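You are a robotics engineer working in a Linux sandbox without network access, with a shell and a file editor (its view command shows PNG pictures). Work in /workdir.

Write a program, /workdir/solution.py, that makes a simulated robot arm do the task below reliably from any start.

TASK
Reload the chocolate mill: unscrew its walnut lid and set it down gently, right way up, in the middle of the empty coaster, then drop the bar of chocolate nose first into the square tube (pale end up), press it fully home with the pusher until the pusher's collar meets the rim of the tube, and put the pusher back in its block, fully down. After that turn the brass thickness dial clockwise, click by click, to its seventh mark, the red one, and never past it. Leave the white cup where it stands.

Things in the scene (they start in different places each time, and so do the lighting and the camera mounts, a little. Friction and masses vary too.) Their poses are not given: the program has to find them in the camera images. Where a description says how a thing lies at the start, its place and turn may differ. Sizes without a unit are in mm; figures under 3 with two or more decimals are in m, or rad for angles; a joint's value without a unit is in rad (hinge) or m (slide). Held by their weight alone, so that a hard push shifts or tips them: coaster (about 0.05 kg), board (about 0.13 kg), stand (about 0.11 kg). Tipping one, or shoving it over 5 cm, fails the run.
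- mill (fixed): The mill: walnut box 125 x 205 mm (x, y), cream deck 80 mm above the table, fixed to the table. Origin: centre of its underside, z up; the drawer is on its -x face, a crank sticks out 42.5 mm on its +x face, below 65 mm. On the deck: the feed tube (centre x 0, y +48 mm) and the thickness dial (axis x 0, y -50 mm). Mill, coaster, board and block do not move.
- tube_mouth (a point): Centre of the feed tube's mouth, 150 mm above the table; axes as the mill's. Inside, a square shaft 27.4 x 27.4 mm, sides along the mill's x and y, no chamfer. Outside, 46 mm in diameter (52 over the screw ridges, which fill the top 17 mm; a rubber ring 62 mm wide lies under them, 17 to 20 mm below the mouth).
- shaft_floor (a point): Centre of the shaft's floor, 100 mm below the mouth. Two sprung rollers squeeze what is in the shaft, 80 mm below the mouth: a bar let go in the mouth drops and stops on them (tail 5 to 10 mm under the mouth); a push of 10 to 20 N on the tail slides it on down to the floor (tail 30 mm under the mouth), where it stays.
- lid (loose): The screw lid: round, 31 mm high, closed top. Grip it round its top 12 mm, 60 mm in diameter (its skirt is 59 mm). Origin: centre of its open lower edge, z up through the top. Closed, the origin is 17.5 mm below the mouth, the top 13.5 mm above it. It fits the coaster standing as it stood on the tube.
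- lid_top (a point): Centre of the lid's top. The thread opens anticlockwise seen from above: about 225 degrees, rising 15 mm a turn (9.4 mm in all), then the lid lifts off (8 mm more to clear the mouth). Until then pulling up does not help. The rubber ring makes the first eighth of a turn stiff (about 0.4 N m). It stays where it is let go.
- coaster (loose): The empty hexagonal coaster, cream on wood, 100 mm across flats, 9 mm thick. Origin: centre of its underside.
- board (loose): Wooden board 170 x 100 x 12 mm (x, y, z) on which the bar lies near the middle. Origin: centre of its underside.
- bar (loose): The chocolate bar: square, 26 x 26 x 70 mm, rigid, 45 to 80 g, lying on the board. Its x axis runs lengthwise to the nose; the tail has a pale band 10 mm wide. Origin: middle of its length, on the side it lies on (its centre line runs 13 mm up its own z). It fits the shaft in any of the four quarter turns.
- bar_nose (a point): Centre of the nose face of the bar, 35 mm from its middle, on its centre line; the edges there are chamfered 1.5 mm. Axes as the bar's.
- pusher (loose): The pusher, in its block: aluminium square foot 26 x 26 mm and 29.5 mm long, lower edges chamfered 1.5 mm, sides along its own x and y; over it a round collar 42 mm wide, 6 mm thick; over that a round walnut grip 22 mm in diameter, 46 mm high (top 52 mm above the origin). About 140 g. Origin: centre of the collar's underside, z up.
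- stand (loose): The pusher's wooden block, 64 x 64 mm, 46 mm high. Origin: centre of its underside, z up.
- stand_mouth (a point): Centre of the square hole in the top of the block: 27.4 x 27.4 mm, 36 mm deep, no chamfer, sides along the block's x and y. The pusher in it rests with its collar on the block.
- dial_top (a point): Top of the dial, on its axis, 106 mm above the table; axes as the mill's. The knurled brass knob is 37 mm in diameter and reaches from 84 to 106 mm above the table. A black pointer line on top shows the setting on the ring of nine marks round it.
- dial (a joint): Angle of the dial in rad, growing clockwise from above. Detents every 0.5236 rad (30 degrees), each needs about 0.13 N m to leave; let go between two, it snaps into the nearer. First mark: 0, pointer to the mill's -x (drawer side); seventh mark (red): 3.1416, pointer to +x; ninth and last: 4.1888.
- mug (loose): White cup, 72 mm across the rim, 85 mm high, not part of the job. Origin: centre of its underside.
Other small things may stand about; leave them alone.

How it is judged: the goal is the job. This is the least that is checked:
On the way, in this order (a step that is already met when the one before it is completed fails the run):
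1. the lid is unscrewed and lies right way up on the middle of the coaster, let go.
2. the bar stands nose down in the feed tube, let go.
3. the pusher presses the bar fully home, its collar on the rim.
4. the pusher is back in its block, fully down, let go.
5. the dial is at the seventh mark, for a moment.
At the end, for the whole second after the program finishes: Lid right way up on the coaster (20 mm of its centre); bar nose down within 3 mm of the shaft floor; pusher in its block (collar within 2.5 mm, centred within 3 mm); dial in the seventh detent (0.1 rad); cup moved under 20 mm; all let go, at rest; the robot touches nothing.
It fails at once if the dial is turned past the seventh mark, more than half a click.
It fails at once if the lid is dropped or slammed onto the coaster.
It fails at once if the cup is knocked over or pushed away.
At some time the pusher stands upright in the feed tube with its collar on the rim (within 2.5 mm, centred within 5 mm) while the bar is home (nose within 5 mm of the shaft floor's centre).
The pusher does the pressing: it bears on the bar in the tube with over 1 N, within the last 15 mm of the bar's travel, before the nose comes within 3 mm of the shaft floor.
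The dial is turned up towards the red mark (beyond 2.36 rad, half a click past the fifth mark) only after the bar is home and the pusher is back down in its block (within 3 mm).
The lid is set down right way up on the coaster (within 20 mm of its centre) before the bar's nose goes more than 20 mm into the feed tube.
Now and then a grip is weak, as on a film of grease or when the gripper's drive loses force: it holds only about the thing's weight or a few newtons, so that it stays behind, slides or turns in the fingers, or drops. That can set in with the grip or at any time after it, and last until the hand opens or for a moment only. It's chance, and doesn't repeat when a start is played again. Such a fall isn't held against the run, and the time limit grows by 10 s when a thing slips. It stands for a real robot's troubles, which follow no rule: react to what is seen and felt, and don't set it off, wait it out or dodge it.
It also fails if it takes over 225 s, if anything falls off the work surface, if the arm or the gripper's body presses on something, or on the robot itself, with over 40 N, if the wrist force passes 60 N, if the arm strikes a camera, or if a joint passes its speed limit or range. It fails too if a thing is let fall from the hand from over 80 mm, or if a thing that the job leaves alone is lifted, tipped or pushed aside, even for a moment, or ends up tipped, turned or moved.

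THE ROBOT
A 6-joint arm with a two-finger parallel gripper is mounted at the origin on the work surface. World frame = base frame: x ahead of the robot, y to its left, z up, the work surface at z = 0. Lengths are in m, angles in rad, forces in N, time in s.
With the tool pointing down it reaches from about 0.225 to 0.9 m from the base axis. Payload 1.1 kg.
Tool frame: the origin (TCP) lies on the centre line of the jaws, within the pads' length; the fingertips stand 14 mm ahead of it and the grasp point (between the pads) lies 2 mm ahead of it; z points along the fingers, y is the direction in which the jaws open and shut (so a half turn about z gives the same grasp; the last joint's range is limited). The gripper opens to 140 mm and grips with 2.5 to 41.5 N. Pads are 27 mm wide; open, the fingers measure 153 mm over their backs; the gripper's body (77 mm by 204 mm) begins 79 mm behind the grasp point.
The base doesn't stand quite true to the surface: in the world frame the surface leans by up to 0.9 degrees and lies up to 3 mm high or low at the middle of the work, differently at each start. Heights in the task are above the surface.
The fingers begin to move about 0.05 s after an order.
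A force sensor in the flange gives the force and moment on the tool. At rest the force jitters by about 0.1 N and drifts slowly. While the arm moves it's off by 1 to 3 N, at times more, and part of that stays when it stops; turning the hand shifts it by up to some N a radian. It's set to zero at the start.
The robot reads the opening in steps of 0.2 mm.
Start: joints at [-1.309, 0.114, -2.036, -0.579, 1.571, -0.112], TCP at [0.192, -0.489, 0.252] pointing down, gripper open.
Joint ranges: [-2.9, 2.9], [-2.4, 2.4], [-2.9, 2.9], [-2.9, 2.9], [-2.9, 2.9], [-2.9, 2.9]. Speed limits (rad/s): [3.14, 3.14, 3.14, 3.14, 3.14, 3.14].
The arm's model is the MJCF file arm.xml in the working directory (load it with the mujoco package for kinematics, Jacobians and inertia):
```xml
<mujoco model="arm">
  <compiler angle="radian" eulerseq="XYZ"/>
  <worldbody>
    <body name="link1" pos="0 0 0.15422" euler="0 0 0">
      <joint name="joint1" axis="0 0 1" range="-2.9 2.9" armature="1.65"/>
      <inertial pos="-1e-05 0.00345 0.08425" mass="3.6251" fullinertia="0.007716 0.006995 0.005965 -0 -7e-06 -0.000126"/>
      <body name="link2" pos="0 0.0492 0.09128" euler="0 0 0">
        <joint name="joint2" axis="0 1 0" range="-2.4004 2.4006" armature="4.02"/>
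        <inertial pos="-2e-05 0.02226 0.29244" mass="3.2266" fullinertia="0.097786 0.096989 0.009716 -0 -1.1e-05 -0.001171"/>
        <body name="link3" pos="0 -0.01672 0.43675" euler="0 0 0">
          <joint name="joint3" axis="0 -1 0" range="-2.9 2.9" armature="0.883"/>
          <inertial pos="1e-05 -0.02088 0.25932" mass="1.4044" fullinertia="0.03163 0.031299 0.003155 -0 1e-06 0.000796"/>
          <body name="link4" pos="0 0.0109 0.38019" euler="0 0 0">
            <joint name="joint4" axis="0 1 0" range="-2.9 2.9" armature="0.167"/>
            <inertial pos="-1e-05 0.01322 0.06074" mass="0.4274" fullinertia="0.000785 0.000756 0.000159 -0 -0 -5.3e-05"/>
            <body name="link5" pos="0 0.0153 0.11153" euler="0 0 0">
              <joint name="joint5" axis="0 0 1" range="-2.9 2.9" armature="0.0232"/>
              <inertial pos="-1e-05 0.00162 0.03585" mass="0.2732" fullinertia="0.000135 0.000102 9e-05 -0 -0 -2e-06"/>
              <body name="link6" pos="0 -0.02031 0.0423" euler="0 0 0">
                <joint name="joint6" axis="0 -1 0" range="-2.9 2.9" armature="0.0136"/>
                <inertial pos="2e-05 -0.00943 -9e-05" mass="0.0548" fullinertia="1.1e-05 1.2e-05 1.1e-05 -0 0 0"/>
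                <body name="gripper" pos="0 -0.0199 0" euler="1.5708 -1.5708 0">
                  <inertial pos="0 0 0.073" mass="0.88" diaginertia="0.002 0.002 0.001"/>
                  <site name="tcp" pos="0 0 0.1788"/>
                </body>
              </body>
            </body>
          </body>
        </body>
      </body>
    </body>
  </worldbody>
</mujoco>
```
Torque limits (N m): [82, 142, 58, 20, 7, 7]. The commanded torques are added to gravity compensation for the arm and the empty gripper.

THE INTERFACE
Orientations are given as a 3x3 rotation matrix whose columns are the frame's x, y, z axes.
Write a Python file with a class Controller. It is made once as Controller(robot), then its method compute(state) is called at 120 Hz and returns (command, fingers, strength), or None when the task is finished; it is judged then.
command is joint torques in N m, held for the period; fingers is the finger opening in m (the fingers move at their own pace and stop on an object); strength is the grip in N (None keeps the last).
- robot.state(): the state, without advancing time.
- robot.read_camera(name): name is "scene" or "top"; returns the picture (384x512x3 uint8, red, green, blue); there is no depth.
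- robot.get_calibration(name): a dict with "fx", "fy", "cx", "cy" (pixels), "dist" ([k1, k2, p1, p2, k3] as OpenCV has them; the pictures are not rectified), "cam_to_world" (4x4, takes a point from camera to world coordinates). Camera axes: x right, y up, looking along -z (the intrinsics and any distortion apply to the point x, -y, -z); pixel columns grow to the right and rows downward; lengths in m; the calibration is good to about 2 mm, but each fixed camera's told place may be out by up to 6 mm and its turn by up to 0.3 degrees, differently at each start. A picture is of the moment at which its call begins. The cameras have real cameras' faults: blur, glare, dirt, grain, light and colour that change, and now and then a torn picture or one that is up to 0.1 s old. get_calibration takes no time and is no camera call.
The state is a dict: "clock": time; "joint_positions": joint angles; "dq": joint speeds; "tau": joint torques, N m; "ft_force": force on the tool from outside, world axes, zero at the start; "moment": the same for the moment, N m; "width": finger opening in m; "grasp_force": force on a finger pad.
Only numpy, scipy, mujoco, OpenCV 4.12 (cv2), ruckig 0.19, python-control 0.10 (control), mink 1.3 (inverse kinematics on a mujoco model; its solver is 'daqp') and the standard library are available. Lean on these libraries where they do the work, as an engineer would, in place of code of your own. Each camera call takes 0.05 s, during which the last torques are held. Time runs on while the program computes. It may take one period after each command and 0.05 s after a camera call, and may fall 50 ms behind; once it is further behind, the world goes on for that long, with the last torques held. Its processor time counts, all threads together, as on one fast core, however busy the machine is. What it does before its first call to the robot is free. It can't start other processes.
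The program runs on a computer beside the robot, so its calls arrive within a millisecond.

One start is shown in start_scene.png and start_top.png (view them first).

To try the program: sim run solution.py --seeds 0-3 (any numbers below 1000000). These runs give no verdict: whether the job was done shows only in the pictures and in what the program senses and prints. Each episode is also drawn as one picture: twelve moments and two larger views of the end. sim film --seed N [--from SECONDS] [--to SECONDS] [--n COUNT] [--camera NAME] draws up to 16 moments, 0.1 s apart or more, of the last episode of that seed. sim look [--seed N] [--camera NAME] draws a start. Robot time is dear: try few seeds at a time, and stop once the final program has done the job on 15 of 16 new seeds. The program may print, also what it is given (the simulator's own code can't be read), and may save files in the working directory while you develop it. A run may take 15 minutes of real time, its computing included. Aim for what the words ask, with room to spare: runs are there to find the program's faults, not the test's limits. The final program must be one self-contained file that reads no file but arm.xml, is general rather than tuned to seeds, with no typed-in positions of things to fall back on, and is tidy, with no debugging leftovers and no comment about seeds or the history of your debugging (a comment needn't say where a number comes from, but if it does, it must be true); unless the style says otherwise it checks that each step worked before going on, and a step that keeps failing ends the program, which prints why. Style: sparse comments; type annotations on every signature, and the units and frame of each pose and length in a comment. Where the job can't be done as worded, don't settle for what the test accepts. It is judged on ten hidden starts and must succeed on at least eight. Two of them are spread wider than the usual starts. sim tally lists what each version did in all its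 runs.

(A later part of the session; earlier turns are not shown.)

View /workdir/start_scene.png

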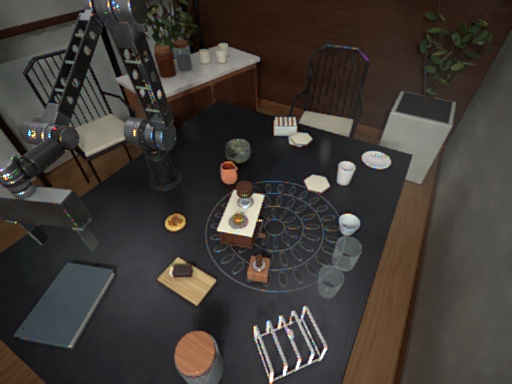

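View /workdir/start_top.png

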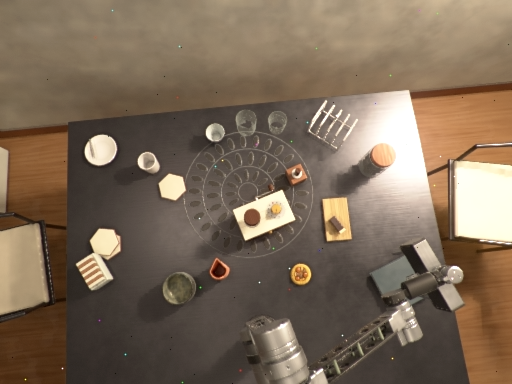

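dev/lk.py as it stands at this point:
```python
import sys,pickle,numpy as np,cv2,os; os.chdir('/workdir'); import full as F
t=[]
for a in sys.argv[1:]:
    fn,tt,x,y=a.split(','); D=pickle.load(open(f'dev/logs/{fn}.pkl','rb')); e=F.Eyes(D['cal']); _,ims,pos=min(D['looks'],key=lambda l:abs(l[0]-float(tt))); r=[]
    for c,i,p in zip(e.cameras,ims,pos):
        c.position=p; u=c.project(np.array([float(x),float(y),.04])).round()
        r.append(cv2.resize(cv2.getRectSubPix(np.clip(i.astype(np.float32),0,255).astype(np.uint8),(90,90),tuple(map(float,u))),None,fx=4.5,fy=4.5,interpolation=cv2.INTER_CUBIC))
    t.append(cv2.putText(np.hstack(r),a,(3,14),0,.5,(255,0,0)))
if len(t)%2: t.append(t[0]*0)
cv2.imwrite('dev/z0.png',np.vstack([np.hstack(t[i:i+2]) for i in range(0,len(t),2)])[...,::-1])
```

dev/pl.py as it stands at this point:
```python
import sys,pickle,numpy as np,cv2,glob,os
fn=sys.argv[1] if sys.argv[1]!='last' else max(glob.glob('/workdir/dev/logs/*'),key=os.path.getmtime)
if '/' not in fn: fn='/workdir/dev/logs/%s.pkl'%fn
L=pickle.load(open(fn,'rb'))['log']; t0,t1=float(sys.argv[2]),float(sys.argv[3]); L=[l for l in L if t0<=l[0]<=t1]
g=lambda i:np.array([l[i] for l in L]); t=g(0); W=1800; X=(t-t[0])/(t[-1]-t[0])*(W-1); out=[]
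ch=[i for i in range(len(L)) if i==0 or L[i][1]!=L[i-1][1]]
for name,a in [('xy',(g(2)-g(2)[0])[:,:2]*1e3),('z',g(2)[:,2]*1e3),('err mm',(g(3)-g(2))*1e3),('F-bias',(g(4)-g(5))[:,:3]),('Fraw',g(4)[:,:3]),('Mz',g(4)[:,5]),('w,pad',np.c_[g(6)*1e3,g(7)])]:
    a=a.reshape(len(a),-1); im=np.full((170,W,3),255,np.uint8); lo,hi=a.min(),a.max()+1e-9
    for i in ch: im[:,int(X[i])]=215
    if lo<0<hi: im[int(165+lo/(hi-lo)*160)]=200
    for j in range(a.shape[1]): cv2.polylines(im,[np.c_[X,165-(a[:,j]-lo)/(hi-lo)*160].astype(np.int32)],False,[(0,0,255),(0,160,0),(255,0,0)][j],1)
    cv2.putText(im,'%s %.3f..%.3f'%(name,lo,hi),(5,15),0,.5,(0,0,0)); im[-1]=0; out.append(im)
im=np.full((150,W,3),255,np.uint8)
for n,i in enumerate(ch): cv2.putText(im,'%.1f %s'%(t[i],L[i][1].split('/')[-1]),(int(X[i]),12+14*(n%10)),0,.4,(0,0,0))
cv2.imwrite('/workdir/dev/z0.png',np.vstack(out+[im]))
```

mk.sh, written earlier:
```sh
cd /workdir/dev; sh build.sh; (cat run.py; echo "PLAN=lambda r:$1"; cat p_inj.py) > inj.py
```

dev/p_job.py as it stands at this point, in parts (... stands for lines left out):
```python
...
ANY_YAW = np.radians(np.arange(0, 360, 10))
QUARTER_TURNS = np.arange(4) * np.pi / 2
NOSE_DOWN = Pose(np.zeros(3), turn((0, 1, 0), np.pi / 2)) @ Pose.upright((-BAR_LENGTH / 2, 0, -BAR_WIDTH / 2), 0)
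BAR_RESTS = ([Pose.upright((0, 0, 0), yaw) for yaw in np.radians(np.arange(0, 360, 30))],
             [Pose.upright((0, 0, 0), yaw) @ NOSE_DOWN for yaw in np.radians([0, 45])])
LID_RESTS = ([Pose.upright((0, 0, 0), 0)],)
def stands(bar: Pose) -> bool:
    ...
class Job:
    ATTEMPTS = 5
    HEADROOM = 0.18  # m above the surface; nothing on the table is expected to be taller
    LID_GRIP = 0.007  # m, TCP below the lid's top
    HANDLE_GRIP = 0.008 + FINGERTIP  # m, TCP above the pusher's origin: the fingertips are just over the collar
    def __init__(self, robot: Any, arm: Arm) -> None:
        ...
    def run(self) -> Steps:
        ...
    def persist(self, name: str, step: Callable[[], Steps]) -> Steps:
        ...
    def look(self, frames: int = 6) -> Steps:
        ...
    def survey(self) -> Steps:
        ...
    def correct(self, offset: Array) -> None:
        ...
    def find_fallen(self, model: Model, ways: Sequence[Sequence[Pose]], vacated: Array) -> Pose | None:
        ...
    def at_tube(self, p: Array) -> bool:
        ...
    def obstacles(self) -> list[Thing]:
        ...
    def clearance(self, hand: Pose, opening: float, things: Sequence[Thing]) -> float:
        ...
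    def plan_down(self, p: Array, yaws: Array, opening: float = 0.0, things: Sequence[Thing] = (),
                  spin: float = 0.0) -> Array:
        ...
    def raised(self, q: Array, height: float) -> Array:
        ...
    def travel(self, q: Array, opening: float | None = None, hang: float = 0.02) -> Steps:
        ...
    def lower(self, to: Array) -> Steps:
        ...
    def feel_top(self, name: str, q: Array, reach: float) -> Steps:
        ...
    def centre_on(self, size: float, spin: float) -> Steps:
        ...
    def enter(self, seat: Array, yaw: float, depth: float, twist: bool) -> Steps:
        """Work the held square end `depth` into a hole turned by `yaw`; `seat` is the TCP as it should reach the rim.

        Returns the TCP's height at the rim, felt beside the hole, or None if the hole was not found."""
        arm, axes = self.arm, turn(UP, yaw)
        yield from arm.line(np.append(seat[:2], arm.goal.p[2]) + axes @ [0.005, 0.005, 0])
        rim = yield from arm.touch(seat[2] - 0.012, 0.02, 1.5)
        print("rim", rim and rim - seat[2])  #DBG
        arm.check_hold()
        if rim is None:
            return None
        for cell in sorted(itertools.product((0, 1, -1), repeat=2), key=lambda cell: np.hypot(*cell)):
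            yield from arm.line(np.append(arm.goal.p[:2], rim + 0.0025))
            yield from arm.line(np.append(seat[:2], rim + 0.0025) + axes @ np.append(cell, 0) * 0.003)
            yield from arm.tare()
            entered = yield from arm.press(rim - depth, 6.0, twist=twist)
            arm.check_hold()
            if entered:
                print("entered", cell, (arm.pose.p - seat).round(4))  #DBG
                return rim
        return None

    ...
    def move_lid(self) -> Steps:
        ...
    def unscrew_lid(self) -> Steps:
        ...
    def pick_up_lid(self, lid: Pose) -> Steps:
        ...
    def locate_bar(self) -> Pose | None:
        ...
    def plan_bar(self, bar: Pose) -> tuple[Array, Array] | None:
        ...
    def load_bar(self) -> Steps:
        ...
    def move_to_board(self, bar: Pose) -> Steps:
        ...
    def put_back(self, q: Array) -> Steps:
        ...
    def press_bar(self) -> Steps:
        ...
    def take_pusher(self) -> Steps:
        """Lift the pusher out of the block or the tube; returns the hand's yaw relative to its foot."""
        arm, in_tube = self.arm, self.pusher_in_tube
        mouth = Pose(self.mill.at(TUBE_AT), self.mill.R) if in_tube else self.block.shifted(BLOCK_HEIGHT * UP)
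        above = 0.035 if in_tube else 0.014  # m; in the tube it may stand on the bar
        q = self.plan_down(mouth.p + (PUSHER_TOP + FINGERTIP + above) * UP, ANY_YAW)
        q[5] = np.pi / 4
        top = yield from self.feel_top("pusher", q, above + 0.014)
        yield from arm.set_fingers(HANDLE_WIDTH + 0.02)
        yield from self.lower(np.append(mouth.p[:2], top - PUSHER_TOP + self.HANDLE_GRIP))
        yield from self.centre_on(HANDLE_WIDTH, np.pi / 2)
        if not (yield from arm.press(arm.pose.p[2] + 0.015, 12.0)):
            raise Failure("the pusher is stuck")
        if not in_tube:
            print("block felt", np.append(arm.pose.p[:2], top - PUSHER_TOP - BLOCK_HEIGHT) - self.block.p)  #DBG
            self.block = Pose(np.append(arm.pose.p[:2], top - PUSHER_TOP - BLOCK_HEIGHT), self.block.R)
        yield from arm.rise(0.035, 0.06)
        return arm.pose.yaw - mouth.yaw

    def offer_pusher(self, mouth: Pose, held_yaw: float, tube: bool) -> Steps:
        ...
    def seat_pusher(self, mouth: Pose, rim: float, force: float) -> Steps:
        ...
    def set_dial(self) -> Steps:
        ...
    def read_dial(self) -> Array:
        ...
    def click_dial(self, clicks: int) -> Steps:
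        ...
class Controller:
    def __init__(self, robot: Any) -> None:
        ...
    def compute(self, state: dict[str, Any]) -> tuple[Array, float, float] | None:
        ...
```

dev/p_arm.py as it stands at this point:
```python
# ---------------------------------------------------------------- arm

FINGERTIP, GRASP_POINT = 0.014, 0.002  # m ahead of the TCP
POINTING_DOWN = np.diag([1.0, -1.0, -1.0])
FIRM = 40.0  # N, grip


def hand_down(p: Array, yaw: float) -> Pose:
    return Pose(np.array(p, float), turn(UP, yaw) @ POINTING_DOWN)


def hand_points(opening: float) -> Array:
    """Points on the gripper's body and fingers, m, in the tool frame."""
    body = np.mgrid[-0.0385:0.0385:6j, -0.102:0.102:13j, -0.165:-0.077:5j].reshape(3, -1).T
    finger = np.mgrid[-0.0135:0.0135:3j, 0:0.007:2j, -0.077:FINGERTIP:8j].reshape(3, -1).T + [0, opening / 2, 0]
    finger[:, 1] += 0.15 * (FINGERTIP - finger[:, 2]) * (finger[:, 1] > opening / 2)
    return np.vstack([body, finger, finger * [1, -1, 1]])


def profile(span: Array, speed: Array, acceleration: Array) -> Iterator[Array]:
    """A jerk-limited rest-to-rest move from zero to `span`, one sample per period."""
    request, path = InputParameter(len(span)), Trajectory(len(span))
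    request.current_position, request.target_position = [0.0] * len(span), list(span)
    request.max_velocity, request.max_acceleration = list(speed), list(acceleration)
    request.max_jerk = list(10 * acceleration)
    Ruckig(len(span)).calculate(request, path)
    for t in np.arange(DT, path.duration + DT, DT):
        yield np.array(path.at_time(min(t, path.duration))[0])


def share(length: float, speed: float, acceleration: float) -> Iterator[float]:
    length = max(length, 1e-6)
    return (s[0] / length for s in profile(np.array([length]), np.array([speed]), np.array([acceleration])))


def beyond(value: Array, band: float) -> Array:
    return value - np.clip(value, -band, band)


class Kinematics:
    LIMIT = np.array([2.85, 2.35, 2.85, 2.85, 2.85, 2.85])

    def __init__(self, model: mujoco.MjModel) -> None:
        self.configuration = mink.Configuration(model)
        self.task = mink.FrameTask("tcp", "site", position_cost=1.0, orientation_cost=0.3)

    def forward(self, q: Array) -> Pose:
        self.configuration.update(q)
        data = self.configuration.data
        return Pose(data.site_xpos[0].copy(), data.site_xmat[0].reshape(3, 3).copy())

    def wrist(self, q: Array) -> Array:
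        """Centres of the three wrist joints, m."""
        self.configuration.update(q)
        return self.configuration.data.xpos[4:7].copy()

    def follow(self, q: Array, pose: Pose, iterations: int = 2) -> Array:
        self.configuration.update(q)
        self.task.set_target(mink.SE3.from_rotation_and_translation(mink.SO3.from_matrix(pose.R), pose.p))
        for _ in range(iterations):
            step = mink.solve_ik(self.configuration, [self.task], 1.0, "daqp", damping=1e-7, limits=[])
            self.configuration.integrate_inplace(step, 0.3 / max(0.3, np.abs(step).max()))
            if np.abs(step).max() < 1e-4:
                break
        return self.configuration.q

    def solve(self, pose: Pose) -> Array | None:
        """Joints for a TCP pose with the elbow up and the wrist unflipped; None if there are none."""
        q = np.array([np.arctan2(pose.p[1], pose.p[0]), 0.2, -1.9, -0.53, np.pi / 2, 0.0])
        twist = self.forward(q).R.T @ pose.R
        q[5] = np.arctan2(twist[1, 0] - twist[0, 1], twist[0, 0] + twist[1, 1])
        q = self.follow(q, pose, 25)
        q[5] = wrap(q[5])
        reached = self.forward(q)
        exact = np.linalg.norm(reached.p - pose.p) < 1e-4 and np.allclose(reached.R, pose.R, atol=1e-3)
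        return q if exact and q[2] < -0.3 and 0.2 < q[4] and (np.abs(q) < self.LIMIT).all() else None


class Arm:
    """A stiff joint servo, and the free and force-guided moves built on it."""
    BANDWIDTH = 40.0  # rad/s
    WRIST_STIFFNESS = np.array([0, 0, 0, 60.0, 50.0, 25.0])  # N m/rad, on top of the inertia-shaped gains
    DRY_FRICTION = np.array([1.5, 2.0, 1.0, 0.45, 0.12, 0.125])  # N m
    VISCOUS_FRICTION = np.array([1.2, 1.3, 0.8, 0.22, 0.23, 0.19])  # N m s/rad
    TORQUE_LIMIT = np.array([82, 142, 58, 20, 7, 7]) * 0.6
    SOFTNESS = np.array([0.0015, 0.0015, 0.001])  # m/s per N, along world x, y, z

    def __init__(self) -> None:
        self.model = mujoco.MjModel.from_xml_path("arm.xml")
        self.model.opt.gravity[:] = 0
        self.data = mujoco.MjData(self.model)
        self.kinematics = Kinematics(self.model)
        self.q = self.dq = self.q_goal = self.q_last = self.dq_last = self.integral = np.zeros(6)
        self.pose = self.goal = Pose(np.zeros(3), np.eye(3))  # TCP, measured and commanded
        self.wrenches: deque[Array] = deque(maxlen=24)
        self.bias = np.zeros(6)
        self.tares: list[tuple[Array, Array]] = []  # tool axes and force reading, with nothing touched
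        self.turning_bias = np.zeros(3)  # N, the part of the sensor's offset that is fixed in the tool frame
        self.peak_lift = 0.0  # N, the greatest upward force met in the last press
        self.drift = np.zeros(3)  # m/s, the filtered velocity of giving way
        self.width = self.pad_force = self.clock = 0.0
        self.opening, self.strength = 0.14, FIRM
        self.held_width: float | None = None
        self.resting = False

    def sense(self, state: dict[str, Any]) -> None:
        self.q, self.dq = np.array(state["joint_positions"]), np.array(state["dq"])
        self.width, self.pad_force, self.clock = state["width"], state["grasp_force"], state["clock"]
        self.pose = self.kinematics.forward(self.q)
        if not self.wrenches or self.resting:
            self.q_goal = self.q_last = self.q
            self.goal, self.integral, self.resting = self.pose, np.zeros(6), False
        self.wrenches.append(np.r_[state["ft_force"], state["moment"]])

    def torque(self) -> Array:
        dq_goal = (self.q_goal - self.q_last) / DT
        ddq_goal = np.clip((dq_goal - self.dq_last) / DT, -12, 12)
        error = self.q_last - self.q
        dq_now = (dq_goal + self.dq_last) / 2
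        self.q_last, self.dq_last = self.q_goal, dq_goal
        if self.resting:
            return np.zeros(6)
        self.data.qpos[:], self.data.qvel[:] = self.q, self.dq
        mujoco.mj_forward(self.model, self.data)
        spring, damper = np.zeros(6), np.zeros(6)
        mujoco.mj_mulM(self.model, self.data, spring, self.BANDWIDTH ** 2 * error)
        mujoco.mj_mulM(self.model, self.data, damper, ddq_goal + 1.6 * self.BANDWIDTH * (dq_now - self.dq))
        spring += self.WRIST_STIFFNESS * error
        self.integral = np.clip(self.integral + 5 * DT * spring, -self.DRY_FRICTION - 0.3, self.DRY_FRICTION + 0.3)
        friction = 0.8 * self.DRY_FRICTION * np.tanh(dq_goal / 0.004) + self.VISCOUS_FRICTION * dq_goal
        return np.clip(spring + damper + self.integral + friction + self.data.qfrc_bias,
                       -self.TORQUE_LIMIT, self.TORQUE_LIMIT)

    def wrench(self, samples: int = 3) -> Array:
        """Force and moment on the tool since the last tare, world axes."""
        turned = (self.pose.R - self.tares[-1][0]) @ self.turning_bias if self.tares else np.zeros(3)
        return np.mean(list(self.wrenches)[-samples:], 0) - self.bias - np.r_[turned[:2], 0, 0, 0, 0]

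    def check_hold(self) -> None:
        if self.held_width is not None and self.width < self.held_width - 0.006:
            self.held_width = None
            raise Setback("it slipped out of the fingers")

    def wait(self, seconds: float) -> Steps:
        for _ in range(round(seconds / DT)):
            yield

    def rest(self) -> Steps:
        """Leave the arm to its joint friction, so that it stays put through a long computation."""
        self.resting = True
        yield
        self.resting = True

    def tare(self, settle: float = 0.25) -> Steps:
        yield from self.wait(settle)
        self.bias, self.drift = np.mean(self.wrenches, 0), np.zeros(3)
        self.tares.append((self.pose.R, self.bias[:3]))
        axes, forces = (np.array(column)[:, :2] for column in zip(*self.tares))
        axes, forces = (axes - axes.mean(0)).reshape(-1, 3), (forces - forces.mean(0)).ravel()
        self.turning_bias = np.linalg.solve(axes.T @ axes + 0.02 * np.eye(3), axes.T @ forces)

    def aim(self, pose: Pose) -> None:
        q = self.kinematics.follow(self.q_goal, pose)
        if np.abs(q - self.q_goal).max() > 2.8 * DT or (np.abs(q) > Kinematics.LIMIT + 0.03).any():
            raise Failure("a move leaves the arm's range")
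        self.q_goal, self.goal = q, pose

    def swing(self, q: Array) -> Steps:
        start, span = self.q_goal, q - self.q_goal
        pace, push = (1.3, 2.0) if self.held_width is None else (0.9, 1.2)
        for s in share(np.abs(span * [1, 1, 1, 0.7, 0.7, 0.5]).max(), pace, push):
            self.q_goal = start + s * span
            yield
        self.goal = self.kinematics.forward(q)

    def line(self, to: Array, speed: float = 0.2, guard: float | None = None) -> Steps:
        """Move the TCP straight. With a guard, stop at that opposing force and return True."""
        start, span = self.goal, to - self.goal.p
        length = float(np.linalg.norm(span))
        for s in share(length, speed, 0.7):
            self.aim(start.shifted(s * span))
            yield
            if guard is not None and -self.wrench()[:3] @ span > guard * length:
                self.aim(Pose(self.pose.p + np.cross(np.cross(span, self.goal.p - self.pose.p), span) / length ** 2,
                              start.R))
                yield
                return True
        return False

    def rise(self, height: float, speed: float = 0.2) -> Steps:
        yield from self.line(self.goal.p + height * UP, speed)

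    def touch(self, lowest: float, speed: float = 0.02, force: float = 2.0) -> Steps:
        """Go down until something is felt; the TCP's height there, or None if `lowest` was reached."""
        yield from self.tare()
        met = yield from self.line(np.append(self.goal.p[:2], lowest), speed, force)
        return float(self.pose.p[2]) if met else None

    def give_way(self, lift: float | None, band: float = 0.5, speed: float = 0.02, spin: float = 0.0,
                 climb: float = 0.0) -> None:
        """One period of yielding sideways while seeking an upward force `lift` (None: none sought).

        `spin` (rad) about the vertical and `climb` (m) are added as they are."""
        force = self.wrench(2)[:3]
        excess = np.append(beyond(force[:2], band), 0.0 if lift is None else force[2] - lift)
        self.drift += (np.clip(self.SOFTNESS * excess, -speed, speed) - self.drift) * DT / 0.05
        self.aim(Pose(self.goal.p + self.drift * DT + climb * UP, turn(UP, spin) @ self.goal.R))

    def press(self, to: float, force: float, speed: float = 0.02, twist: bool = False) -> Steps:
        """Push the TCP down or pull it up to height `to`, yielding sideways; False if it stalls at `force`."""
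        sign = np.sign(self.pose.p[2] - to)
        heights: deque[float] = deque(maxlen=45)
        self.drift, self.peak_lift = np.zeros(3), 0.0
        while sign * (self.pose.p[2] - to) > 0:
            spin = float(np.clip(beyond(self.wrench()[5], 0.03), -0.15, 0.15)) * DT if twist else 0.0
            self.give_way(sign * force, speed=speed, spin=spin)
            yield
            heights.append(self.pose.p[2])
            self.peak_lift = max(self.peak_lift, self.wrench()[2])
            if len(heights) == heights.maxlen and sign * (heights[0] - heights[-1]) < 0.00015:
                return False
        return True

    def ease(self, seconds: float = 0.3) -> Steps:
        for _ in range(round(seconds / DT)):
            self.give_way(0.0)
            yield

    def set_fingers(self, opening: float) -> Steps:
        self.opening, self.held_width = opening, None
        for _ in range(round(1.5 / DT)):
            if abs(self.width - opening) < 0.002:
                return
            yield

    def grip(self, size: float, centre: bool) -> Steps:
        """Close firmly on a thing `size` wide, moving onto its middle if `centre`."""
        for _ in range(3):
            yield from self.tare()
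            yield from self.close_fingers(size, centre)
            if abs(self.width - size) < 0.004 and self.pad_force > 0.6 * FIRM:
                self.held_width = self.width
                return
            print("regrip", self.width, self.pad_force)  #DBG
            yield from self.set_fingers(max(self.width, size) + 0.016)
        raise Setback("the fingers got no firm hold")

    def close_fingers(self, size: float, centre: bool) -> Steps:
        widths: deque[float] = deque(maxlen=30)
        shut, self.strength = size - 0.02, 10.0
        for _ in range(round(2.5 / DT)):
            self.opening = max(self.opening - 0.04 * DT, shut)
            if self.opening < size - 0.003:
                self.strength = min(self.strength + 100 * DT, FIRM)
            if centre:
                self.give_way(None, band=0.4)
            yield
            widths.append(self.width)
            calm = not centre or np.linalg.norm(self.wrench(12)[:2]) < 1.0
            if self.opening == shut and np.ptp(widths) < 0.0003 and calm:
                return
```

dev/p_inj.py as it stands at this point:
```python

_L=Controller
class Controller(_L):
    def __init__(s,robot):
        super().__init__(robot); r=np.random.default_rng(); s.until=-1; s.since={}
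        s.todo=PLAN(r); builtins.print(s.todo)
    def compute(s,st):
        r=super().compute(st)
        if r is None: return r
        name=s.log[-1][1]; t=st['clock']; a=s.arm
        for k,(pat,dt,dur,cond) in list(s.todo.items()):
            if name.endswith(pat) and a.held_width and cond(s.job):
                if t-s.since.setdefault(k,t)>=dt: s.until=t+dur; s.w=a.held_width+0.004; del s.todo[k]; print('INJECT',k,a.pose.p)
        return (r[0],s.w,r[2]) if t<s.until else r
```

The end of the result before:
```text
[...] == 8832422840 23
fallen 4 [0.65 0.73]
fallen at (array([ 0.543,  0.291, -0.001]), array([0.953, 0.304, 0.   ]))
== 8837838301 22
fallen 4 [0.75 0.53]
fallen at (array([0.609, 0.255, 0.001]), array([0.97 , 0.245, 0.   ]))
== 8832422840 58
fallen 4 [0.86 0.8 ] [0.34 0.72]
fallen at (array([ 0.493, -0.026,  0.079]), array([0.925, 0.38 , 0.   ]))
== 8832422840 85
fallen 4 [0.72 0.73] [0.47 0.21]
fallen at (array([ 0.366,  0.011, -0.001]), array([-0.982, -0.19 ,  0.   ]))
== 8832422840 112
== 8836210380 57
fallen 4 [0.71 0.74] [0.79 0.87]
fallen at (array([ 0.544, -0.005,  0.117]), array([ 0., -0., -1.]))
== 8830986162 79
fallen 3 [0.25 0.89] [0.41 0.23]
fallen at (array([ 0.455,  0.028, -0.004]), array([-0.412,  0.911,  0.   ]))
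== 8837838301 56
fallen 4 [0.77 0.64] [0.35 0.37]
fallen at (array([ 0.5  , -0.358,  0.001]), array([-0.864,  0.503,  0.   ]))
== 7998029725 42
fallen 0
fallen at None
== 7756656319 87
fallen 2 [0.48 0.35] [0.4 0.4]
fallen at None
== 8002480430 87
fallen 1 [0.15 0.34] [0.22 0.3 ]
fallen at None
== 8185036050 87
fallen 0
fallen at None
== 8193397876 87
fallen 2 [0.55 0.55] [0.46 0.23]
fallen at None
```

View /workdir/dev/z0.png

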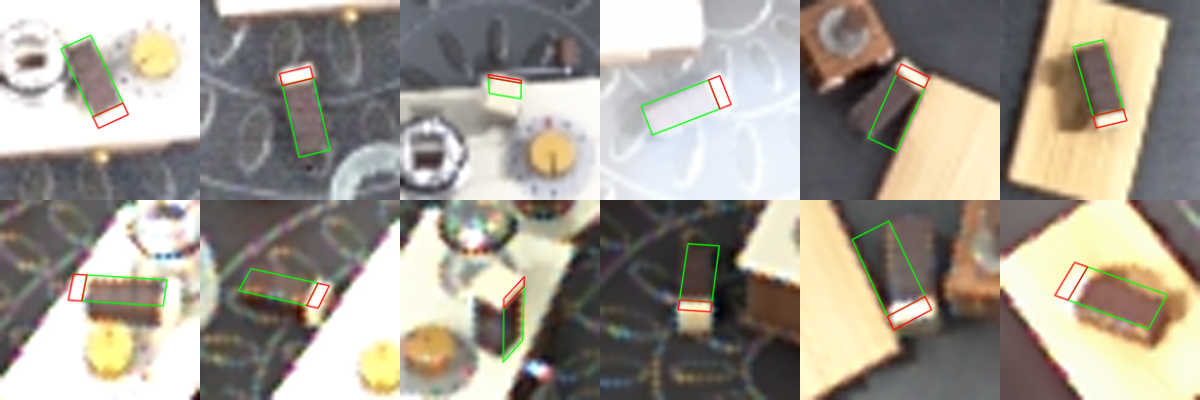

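```bash
cd /workdir/dev; python3 - <<'E'
import glob,pickle,numpy as np,itertools
out={'touch':[],'lower':[]}
for fn in glob.glob('logs/*'):
    L=pickle.load(open(fn,'rb'))['log']
    for name,g in itertools.groupby(L,key=lambda l:l[1]):
        g=list(g)
        for k in out:
            if name.endswith(k+'/line') and len(g)>25:
                f=np.array([(l[4]-l[5])[2] for l in g]); out[k].append(np.convolve(f,np.ones(3)/3,'valid')[:-12].max())
for k,v in out.items(): print(k,len(v),np.percentile(v,[50,90,99,100]).round(2),np.sort(v)[-6:].round(2))
s=open('p_job.py').read()
s=s.replace('''        top = yield from self.feel_top("pusher", q, above + 0.014)
''','''        try:
            top = yield from self.feel_top("pusher", q, above + 0.014)
        except Setback:
            self.pusher_in_tube = not in_tube
            raise
''')
open('p_job.py','w').write(s)
E
```

```text
touch 84 [0.58 0.85 1.09 1.22] [0.9  0.93 0.99 1.03 1.07 1.22]
lower 157 [1.21 1.61 1.91 2.12] [1.82 1.83 1.88 1.89 1.94 2.12]
```

```bash
cd /workdir/dev; sed -i 's/seat\[2\] - 0.012, 0.02, 1.5)/seat[2] - 0.012)/' p_job.py; sed -i 's/speed: float = 0.02, force: float = 2.0) -> Steps:/speed: float = 0.02) -> Steps:/; s/lowest), speed, force)/lowest), speed, 2.3)/' p_arm.py; sed -i 's/builtins.print(s.todo)/builtins.print({k:v[1:3] for k,v in s.todo.items()})/' p_inj.py
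sh mk.sh "{'unscrew':('unscrew_lid',r.uniform(.3,2),1.0,lambda j:1),'bar':('load_bar/travel/swing',r.uniform(.6,1.5),r.choice([.035,.3,.3]),lambda j:1),'push':('offer_pusher/travel/line',r.uniform(0.0,.1),.6,lambda j:j.pressed) if 0 else ('take_pusher/press',.3,2.5,lambda j:1)}"; cd ..; time sim run dev/inj.py --seeds 13-16 | grep -v " best \| vote " | cut -c1-200
```

```text
seed 13: ran (158.94 s, 3.93 s of it while the program computed)
  peaks (forces smoothed over 0.04 s; joint_speed as a share of its limit): {'wrist_N': 26.88, 'joint_speed': 0.83}
  printed:
    {'unscrew': (0.5989458956041709, 1.0), 'bar': (0.6989978054809431, np.float64(0.035)), 'push': (0.3, 2.5)}
       5.9 feel_top lid 0.01993104125776693
      12.1 correct [-0.0037 -0.0026  0.0001]
      12.7 INJECT unscrew [0.6118 0.1543 0.1574]
      17.1 Setback in moving the lid: the lid is still on its thread.
      21.3 feel_top lid 0.013590263164915822
      33.4 lid down 0.0016848889016017332
      37.8 lid (0.8453620318662846, 0.2111334535644267) [0.0003 0.0004 0.009 ]
      37.8 plan 0.871 [-0.727  0.739 -2.394 -1.904  1.643 -0.201] [ 0.425  0.814 -1.124  0.663  0.728 -0.42 ] 0.073 0.349 0.188
      41.9 feel_top bar 0.018406196197927965
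      50.5 INJECT bar [ 0.5008 -0.2354  0.2582]
      52.1 Setback in loading the bar: it slipped out of the fingers.
      55.1 tail 0.07925415 173.90608 0.0004557296
      55.1 fallen 3 [0.84 0.8 ] [0.26 0.2 ]
      55.1 fallen at (array([ 0.3863, -0.084 ,  0.0001]), array([0.0911, 0.9958, 0.    ]))
      55.1 plan 0.971 [-0.575  0.495 -2.506 -1.262  1.878 -2.081] [ 0.425  0.814 -1.124  0.663  0.728 -0.42 ] 0.063 0.349 0.209
      61.1 feel_top bar 0.017023483887498914
      73.8 rim 0.0005315089623093294
      76.1 entered (0, 0) [-0.     -0.     -0.0055]
      78.9 bar depth 0.02622883284112809
      82.8 tail 97.50824 169.16347 0.5764143
      86.4 feel_top pusher 0.015275261826778103
      92.1 regrip 0.02163 11.045836955308914
      93.8 INJECT push [ 0.5939 -0.1886  0.0694]
      94.9 block felt [-0.      0.     -0.0013]
      96.7 Setback in pressing the bar home: it slipped out of the fingers.
     100.0 feel_top pusher 0.013973188305938217
     107.1 block felt [-0. -0.  0.]
     113.5 rim 3.562032651910352e-05
     115.3 entered (0, 0) [ 0.     -0.     -0.0035]
     116.3 rollers 11.087709066496707
     117.1 seated True 0.029677981684993998 28.858781405882226
     125.7 rim -5.115486365715738e-05
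     127.6 entered (0, 0) [-0.     -0.     -0.0036]
     131.5 seated True 0.029453650269401 8.267201071101283
     135.3 dial [13.5  0.1  0.   0.   0.   0.1  0.1  0.1  0. ] [1. 0. 0. 0. 0. 0. 0. 0. 0.]
     140.7 click 0.2121170137566683
     141.7 click 0.20524330608133617
     142.7 click 0.19302547493829741
     143.8 click 0.19902883512460712
     144.7 click 0.2231640454819283
     148.4 dial [ 0.3  0.   0.   0.   0.  16.7  0.1  0.   0. ] [0. 0. 0. 0. 0. 1. 0. 0. 0.]
     153.5 click 0.2507000694387291
     157.2 dial [ 0.4  0.1  0.   0.   0.   1.6 20.5  0.3  0. ] [0. 0. 0. 0. 0. 0. 1. 0. 0.]
     157.2 Done: lid on the coaster, bar pressed home, pusher in its block, dial on the red mark.
    log /workdir/dev/logs/9604275421.pkl
seed 14: ran (174.81 s, 5.86 s of it while the program computed)
  peaks (forces smoothed over 0.04 s; joint_speed as a share of its limit): {'wrist_N': 26.88, 'joint_speed': 0.83}
  printed:
    {'unscrew': (0.5268297578434287, 1.0), 'bar': (0.7660770299162086, np.float64(0.3)), 'push': (0.3, 2.5)}
       5.6 feel_top lid 0.019401859995734155
      11.9 correct [ 0.0022 -0.0053  0.0006]
      12.5 INJECT unscrew [ 0.6004 -0.0342  0.1581]
      16.9 Setback in moving the lid: the lid is still on its thread.
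      21.2 feel_top lid 0.01348378242470566
      34.1 lid down -0.0025416510300342587
      38.6 lid (0.8445194946565302, 0.28669508692522244) [-0.0021  0.0001  0.009 ]
      38.6 plan 0.8 [-0.629  0.739 -2.537 -2.027  1.707 -0.387] [-0.437  0.696 -1.337  0.593  2.376  0.388] 0.096 0.349 0.191
      42.8 feel_top bar 0.01811250655018093
      51.4 INJECT bar [ 0.4824 -0.1692  0.2463]
      52.9 Setback in loading the bar: it slipped out of the fingers.
      55.2 tail 0.3927002 173.95006 0.0022575457
      55.2 fallen 4 [0.7  0.55] [0.47 0.22]
      55.2 fallen at (array([ 0.4945, -0.0396,  0.0006]), array([ 0.2118, -0.9773,  0.    ]))
      61.5 feel_top bar 0.018662598111377604
      74.7 Setback in loading the bar: the bar cannot be taken to the tube from where it is.
      78.0 tail -7.1549377 170.04622 -0.04207643
      78.0 fallen 1 [0.83 0.85] [0.16 0.63]
      78.0 fallen at (array([ 0.4037, -0.2196,  0.0126]), array([-0.9886, -0.1504,  0.    ]))
      78.0 plan 0.812 [-0.503  0.52  -2.168 -0.837  1.359  2.511] [-0.437  0.696 -1.337  0.593  2.376  0.388] 0.071 0.349 0.221
      83.6 feel_top bar 0.01825262296722399
      96.3 rim -0.0008224695595653309
      98.6 entered (0, 0) [-0.     -0.     -0.0069]
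     101.5 bar depth 0.026199532539549403
     104.8 tail 85.91388 123.78482 0.6940583
     108.0 feel_top pusher 0.01222300856677272
     113.9 INJECT push [ 0.6069 -0.3259  0.0732]
     115.0 block felt [-0.0001  0.      0.0018]
     116.8 Setback in pressing the bar home: it slipped out of the fingers.
     120.1 feel_top pusher 0.013966221146755387
     127.2 block felt [-0. -0.  0.]
     133.3 rim 4.0285401784634356e-05
     135.2 entered (0, 0) [-0.     -0.0001 -0.0035]
     136.2 rollers 11.913172701811684
     137.0 seated True 0.029610937459629394 28.58039206099043
     145.3 rim -0.00014504424913423797
     147.2 entered (0, 0) [-0.     -0.     -0.0037]
     150.8 seated True 0.02941545981583557 8.534980250211415
     154.6 dial [ 0.   0.   0.  20.9  0.   0.   0.   0.   0.2] [0. 0. 0. 1. 0. 0. 0. 0. 0.]
     159.9 click 0.18404419239150024
     160.8 click 0.21042114728689104
     164.3 dial [ 0.   0.   0.   0.   0.5 16.9  0.   0.   0. ] [0. 0. 0. 0. 0. 1. 0. 0. 0.]
     169.5 click 0.21680455822196545
     173.0 dial [ 0.4  0.1  0.   0.   0.   0.8 18.4  0.   0. ] [0. 0. 0. 0. 0. 0. 1. 0. 0.]
     173.0 Done: lid on the coaster, bar pressed home, pusher in its block, dial on the red mark.
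    log /workdir/dev/logs/9604246726.pkl
seed 15: ran (143.64 s, 2.6 s of it while the program computed)
  peaks (forces smoothed over 0.04 s; joint_speed as a share of its limit): {'wrist_N': 26.63, 'joint_speed': 0.83}
  printed:
    {'unscrew': (0.5133611411491843, 1.0), 'bar': (1.125834498867083, np.float64(0.035)), 'push': (0.3, 2.5)}
       6.3 feel_top lid 0.021434218560105828
      12.5 correct [ 0.0005 -0.0026 -0.0014]
      13.0 INJECT unscrew [0.6161 0.0546 0.1559]
      17.3 Setback in moving the lid: the lid is still on its thread.
      21.6 feel_top lid 0.01360094322006794
      34.0 lid down 0.0037273213173723285
      38.5 lid (0.8047898875244118, 0.4415771997760029) [0.0005 0.0007 0.009 ]
      38.5 plan 0.894 [-0.686  0.594 -2.4   -1.467  1.917 -1.44 ] [-0.319  0.634 -1.486  0.387  2.527  0.541] 0.016 0.349 0.221
      42.9 feel_top bar 0.02117329082394956
      52.0 INJECT bar [ 0.5647 -0.0439  0.2474]
      55.1 rim 0.003412540985972712
      63.3 entered (1, 0) [ 0.0026 -0.0002 -0.0026]
      66.9 bar depth 0.026049678295583467
      70.2 tail 111.38752 216.90076 0.5135414
      73.8 feel_top pusher 0.018103175808642402
      79.6 INJECT push [ 0.5271 -0.2785  0.0651]
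      80.7 block felt [-0.      0.     -0.0041]
      82.5 Setback in pressing the bar home: it slipped out of the fingers.
      85.9 feel_top pusher 0.0139987023168274
      93.0 block felt [-0.  0.  0.]
      99.4 rim 8.787600407900165e-07
     101.3 entered (0, 0) [ 0.     -0.     -0.0035]
     102.3 rollers 11.209924921428804
     103.1 seated True 0.02973939496551442 28.641911455688643
     111.7 rim 2.7522576136571053e-05
     113.6 entered (0, 0) [-0.     -0.     -0.0035]
     117.4 seated True 0.029554460450087167 9.047032119139317
     121.1 dial [ 0.3 15.6  0.   0.   0.   0.4  0.2  0.2  0.1] [0. 1. 0. 0. 0. 0. 0. 0. 0.]
     126.5 click 0.1897006927394371
     127.5 click 0.1748565812109008
     128.5 click 0.17203427006711092
     129.5 click 0.21095420755044864
     133.0 dial [ 0.2  0.   0.   0.   0.1 21.5  1.2  0.   0. ] [0. 0. 0. 0. 0. 1. 0. 0. 0.]
     138.3 click 0.2118013552891258
     141.8 dial [ 0.6  0.2  0.   0.   0.   2.2 18.5  0.1  0. ] [0. 0. 0. 0. 0. 0. 1. 0. 0.]
     141.8 Done: lid on the coaster, bar pressed home, pusher in its block, dial on the red mark.
    log /workdir/dev/logs/9601091953.pkl
seed 16: ran (100.46 s, 10.02 s of it while the program computed)
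  peaks (forces smoothed over 0.04 s; joint_speed as a share of its limit): {'wrist_N': 9.7, 'joint_speed': 0.83}
  printed:
    {'unscrew': (1.4256905763715673, 1.0), 'bar': (1.061737547938493, np.float64(0.3)), 'push': (0.3, 2.5)}
       5.6 feel_top lid 0.01754945900473895
      11.7 correct [0.0011 0.0034 0.0025]
      13.2 INJECT unscrew [0.5741 0.0165 0.1622]
      16.7 Setback in moving the lid: the lid is still on its thread.
      20.9 feel_top lid 0.013543540226612832
      33.5 lid down -0.0017880320582560616
      37.9 lid (0.9266321035368554, 0.4482225633920059) [0.0002 0.0007 0.009 ]
      37.9 plan 0.895 [-0.661  0.637 -1.852 -0.569  1.561 -0.026] [-0.443  0.446 -1.867 -0.004  2.661 -2.369] 0.057 0.349 0.221
      41.9 feel_top bar 0.015855905256913938
      50.5 INJECT bar [ 0.5288 -0.1272  0.2495]
      51.6 Setback in loading the bar: it slipped out of the fingers.
      54.1 tail 0.71499634 177.58865 0.0040261373
      54.1 fallen 2 [0.82 0.82] [-0.04  0.7 ]
      54.1 fallen at (array([ 0.4141, -0.0821,  0.0025]), array([0.9998, 0.0209, 0.    ]))
      54.1 plan 1.368 [-0.408  0.745 -2.661 -2.075  1.679 -0.416] [ 0.284  0.589 -1.606  0.333  0.466 -0.561] 0.072 0.262 0.197
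      61.1 Setback in loading the bar: felt no top where the bar should be.
      64.7 tail 1.8837051 178.70058 0.010541125
      64.7 fallen 2 [0.82 0.82] [0.14 0.68]
      64.7 fallen at (array([ 0.414 , -0.0819,  0.0025]), array([0.9994, 0.0348, 0.    ]))
      64.7 plan 1.367 [-0.411  0.744 -2.661 -2.072  1.683 -0.432] [ 0.284  0.589 -1.606  0.333  0.466 -0.561] 0.071 0.262 0.197
      71.9 Setback in loading the bar: felt no top where the bar should be.
      75.6 tail 1.1312256 182.3588 0.006203296
      75.6 fallen 2 [0.82 0.81] [0.07 0.71]
      75.6 fallen at (array([ 0.414 , -0.0826,  0.0025]), array([0.9999, 0.0138, 0.    ]))
      75.6 plan 1.369 [-0.409  0.746 -2.662 -2.077  1.677 -0.41 ] [ 0.284  0.589 -1.606  0.333  0.466 -0.561] 0.073 0.262 0.197
      82.9 Setback in loading the bar: felt no top where the bar should be.
      86.5 tail 1.1902313 180.69708 0.0065868874
      86.5 fallen 3 [0.82 0.81] [0.36 0.11]
      86.5 fallen at (array([ 0.414 , -0.0823,  0.0025]), array([0.9996, 0.0285, 0.    ]))
      86.5 plan 1.367 [-0.411  0.745 -2.661 -2.073  1.681 -0.426] [ 0.284  0.589 -1.606  0.333  0.466 -0.561] 0.072 0.262 0.197
      94.2 Setback in loading the bar: felt no top where the bar should be.
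      94.2 EXC Failure('loading the bar keeps going wrong') ['wrap', 'run', 'persist']
    log /workdir/dev/logs/9600737709.pkl
seed 13 drawn, picture: /workdir/pics/film_38_13.png
seed 14 drawn, picture: /workdir/pics/film_38_14.png
seed 15 drawn, picture: /workdir/pics/film_38_15.png
seed 16 drawn, picture: /workdir/pics/film_38_16.png
4 run

real	5m30.280s
user	0m0.041s
sys	0m0.011s
```

```bash
cd /workdir/dev; python3 lk.py 9600737709,54,.42,-.08 9604246726,55,.49,-.04; cp z0.png z1.png; python3 pl.py 9600737709 55 62
```

View /workdir/dev/z1.png

View /workdir/dev/z0.png

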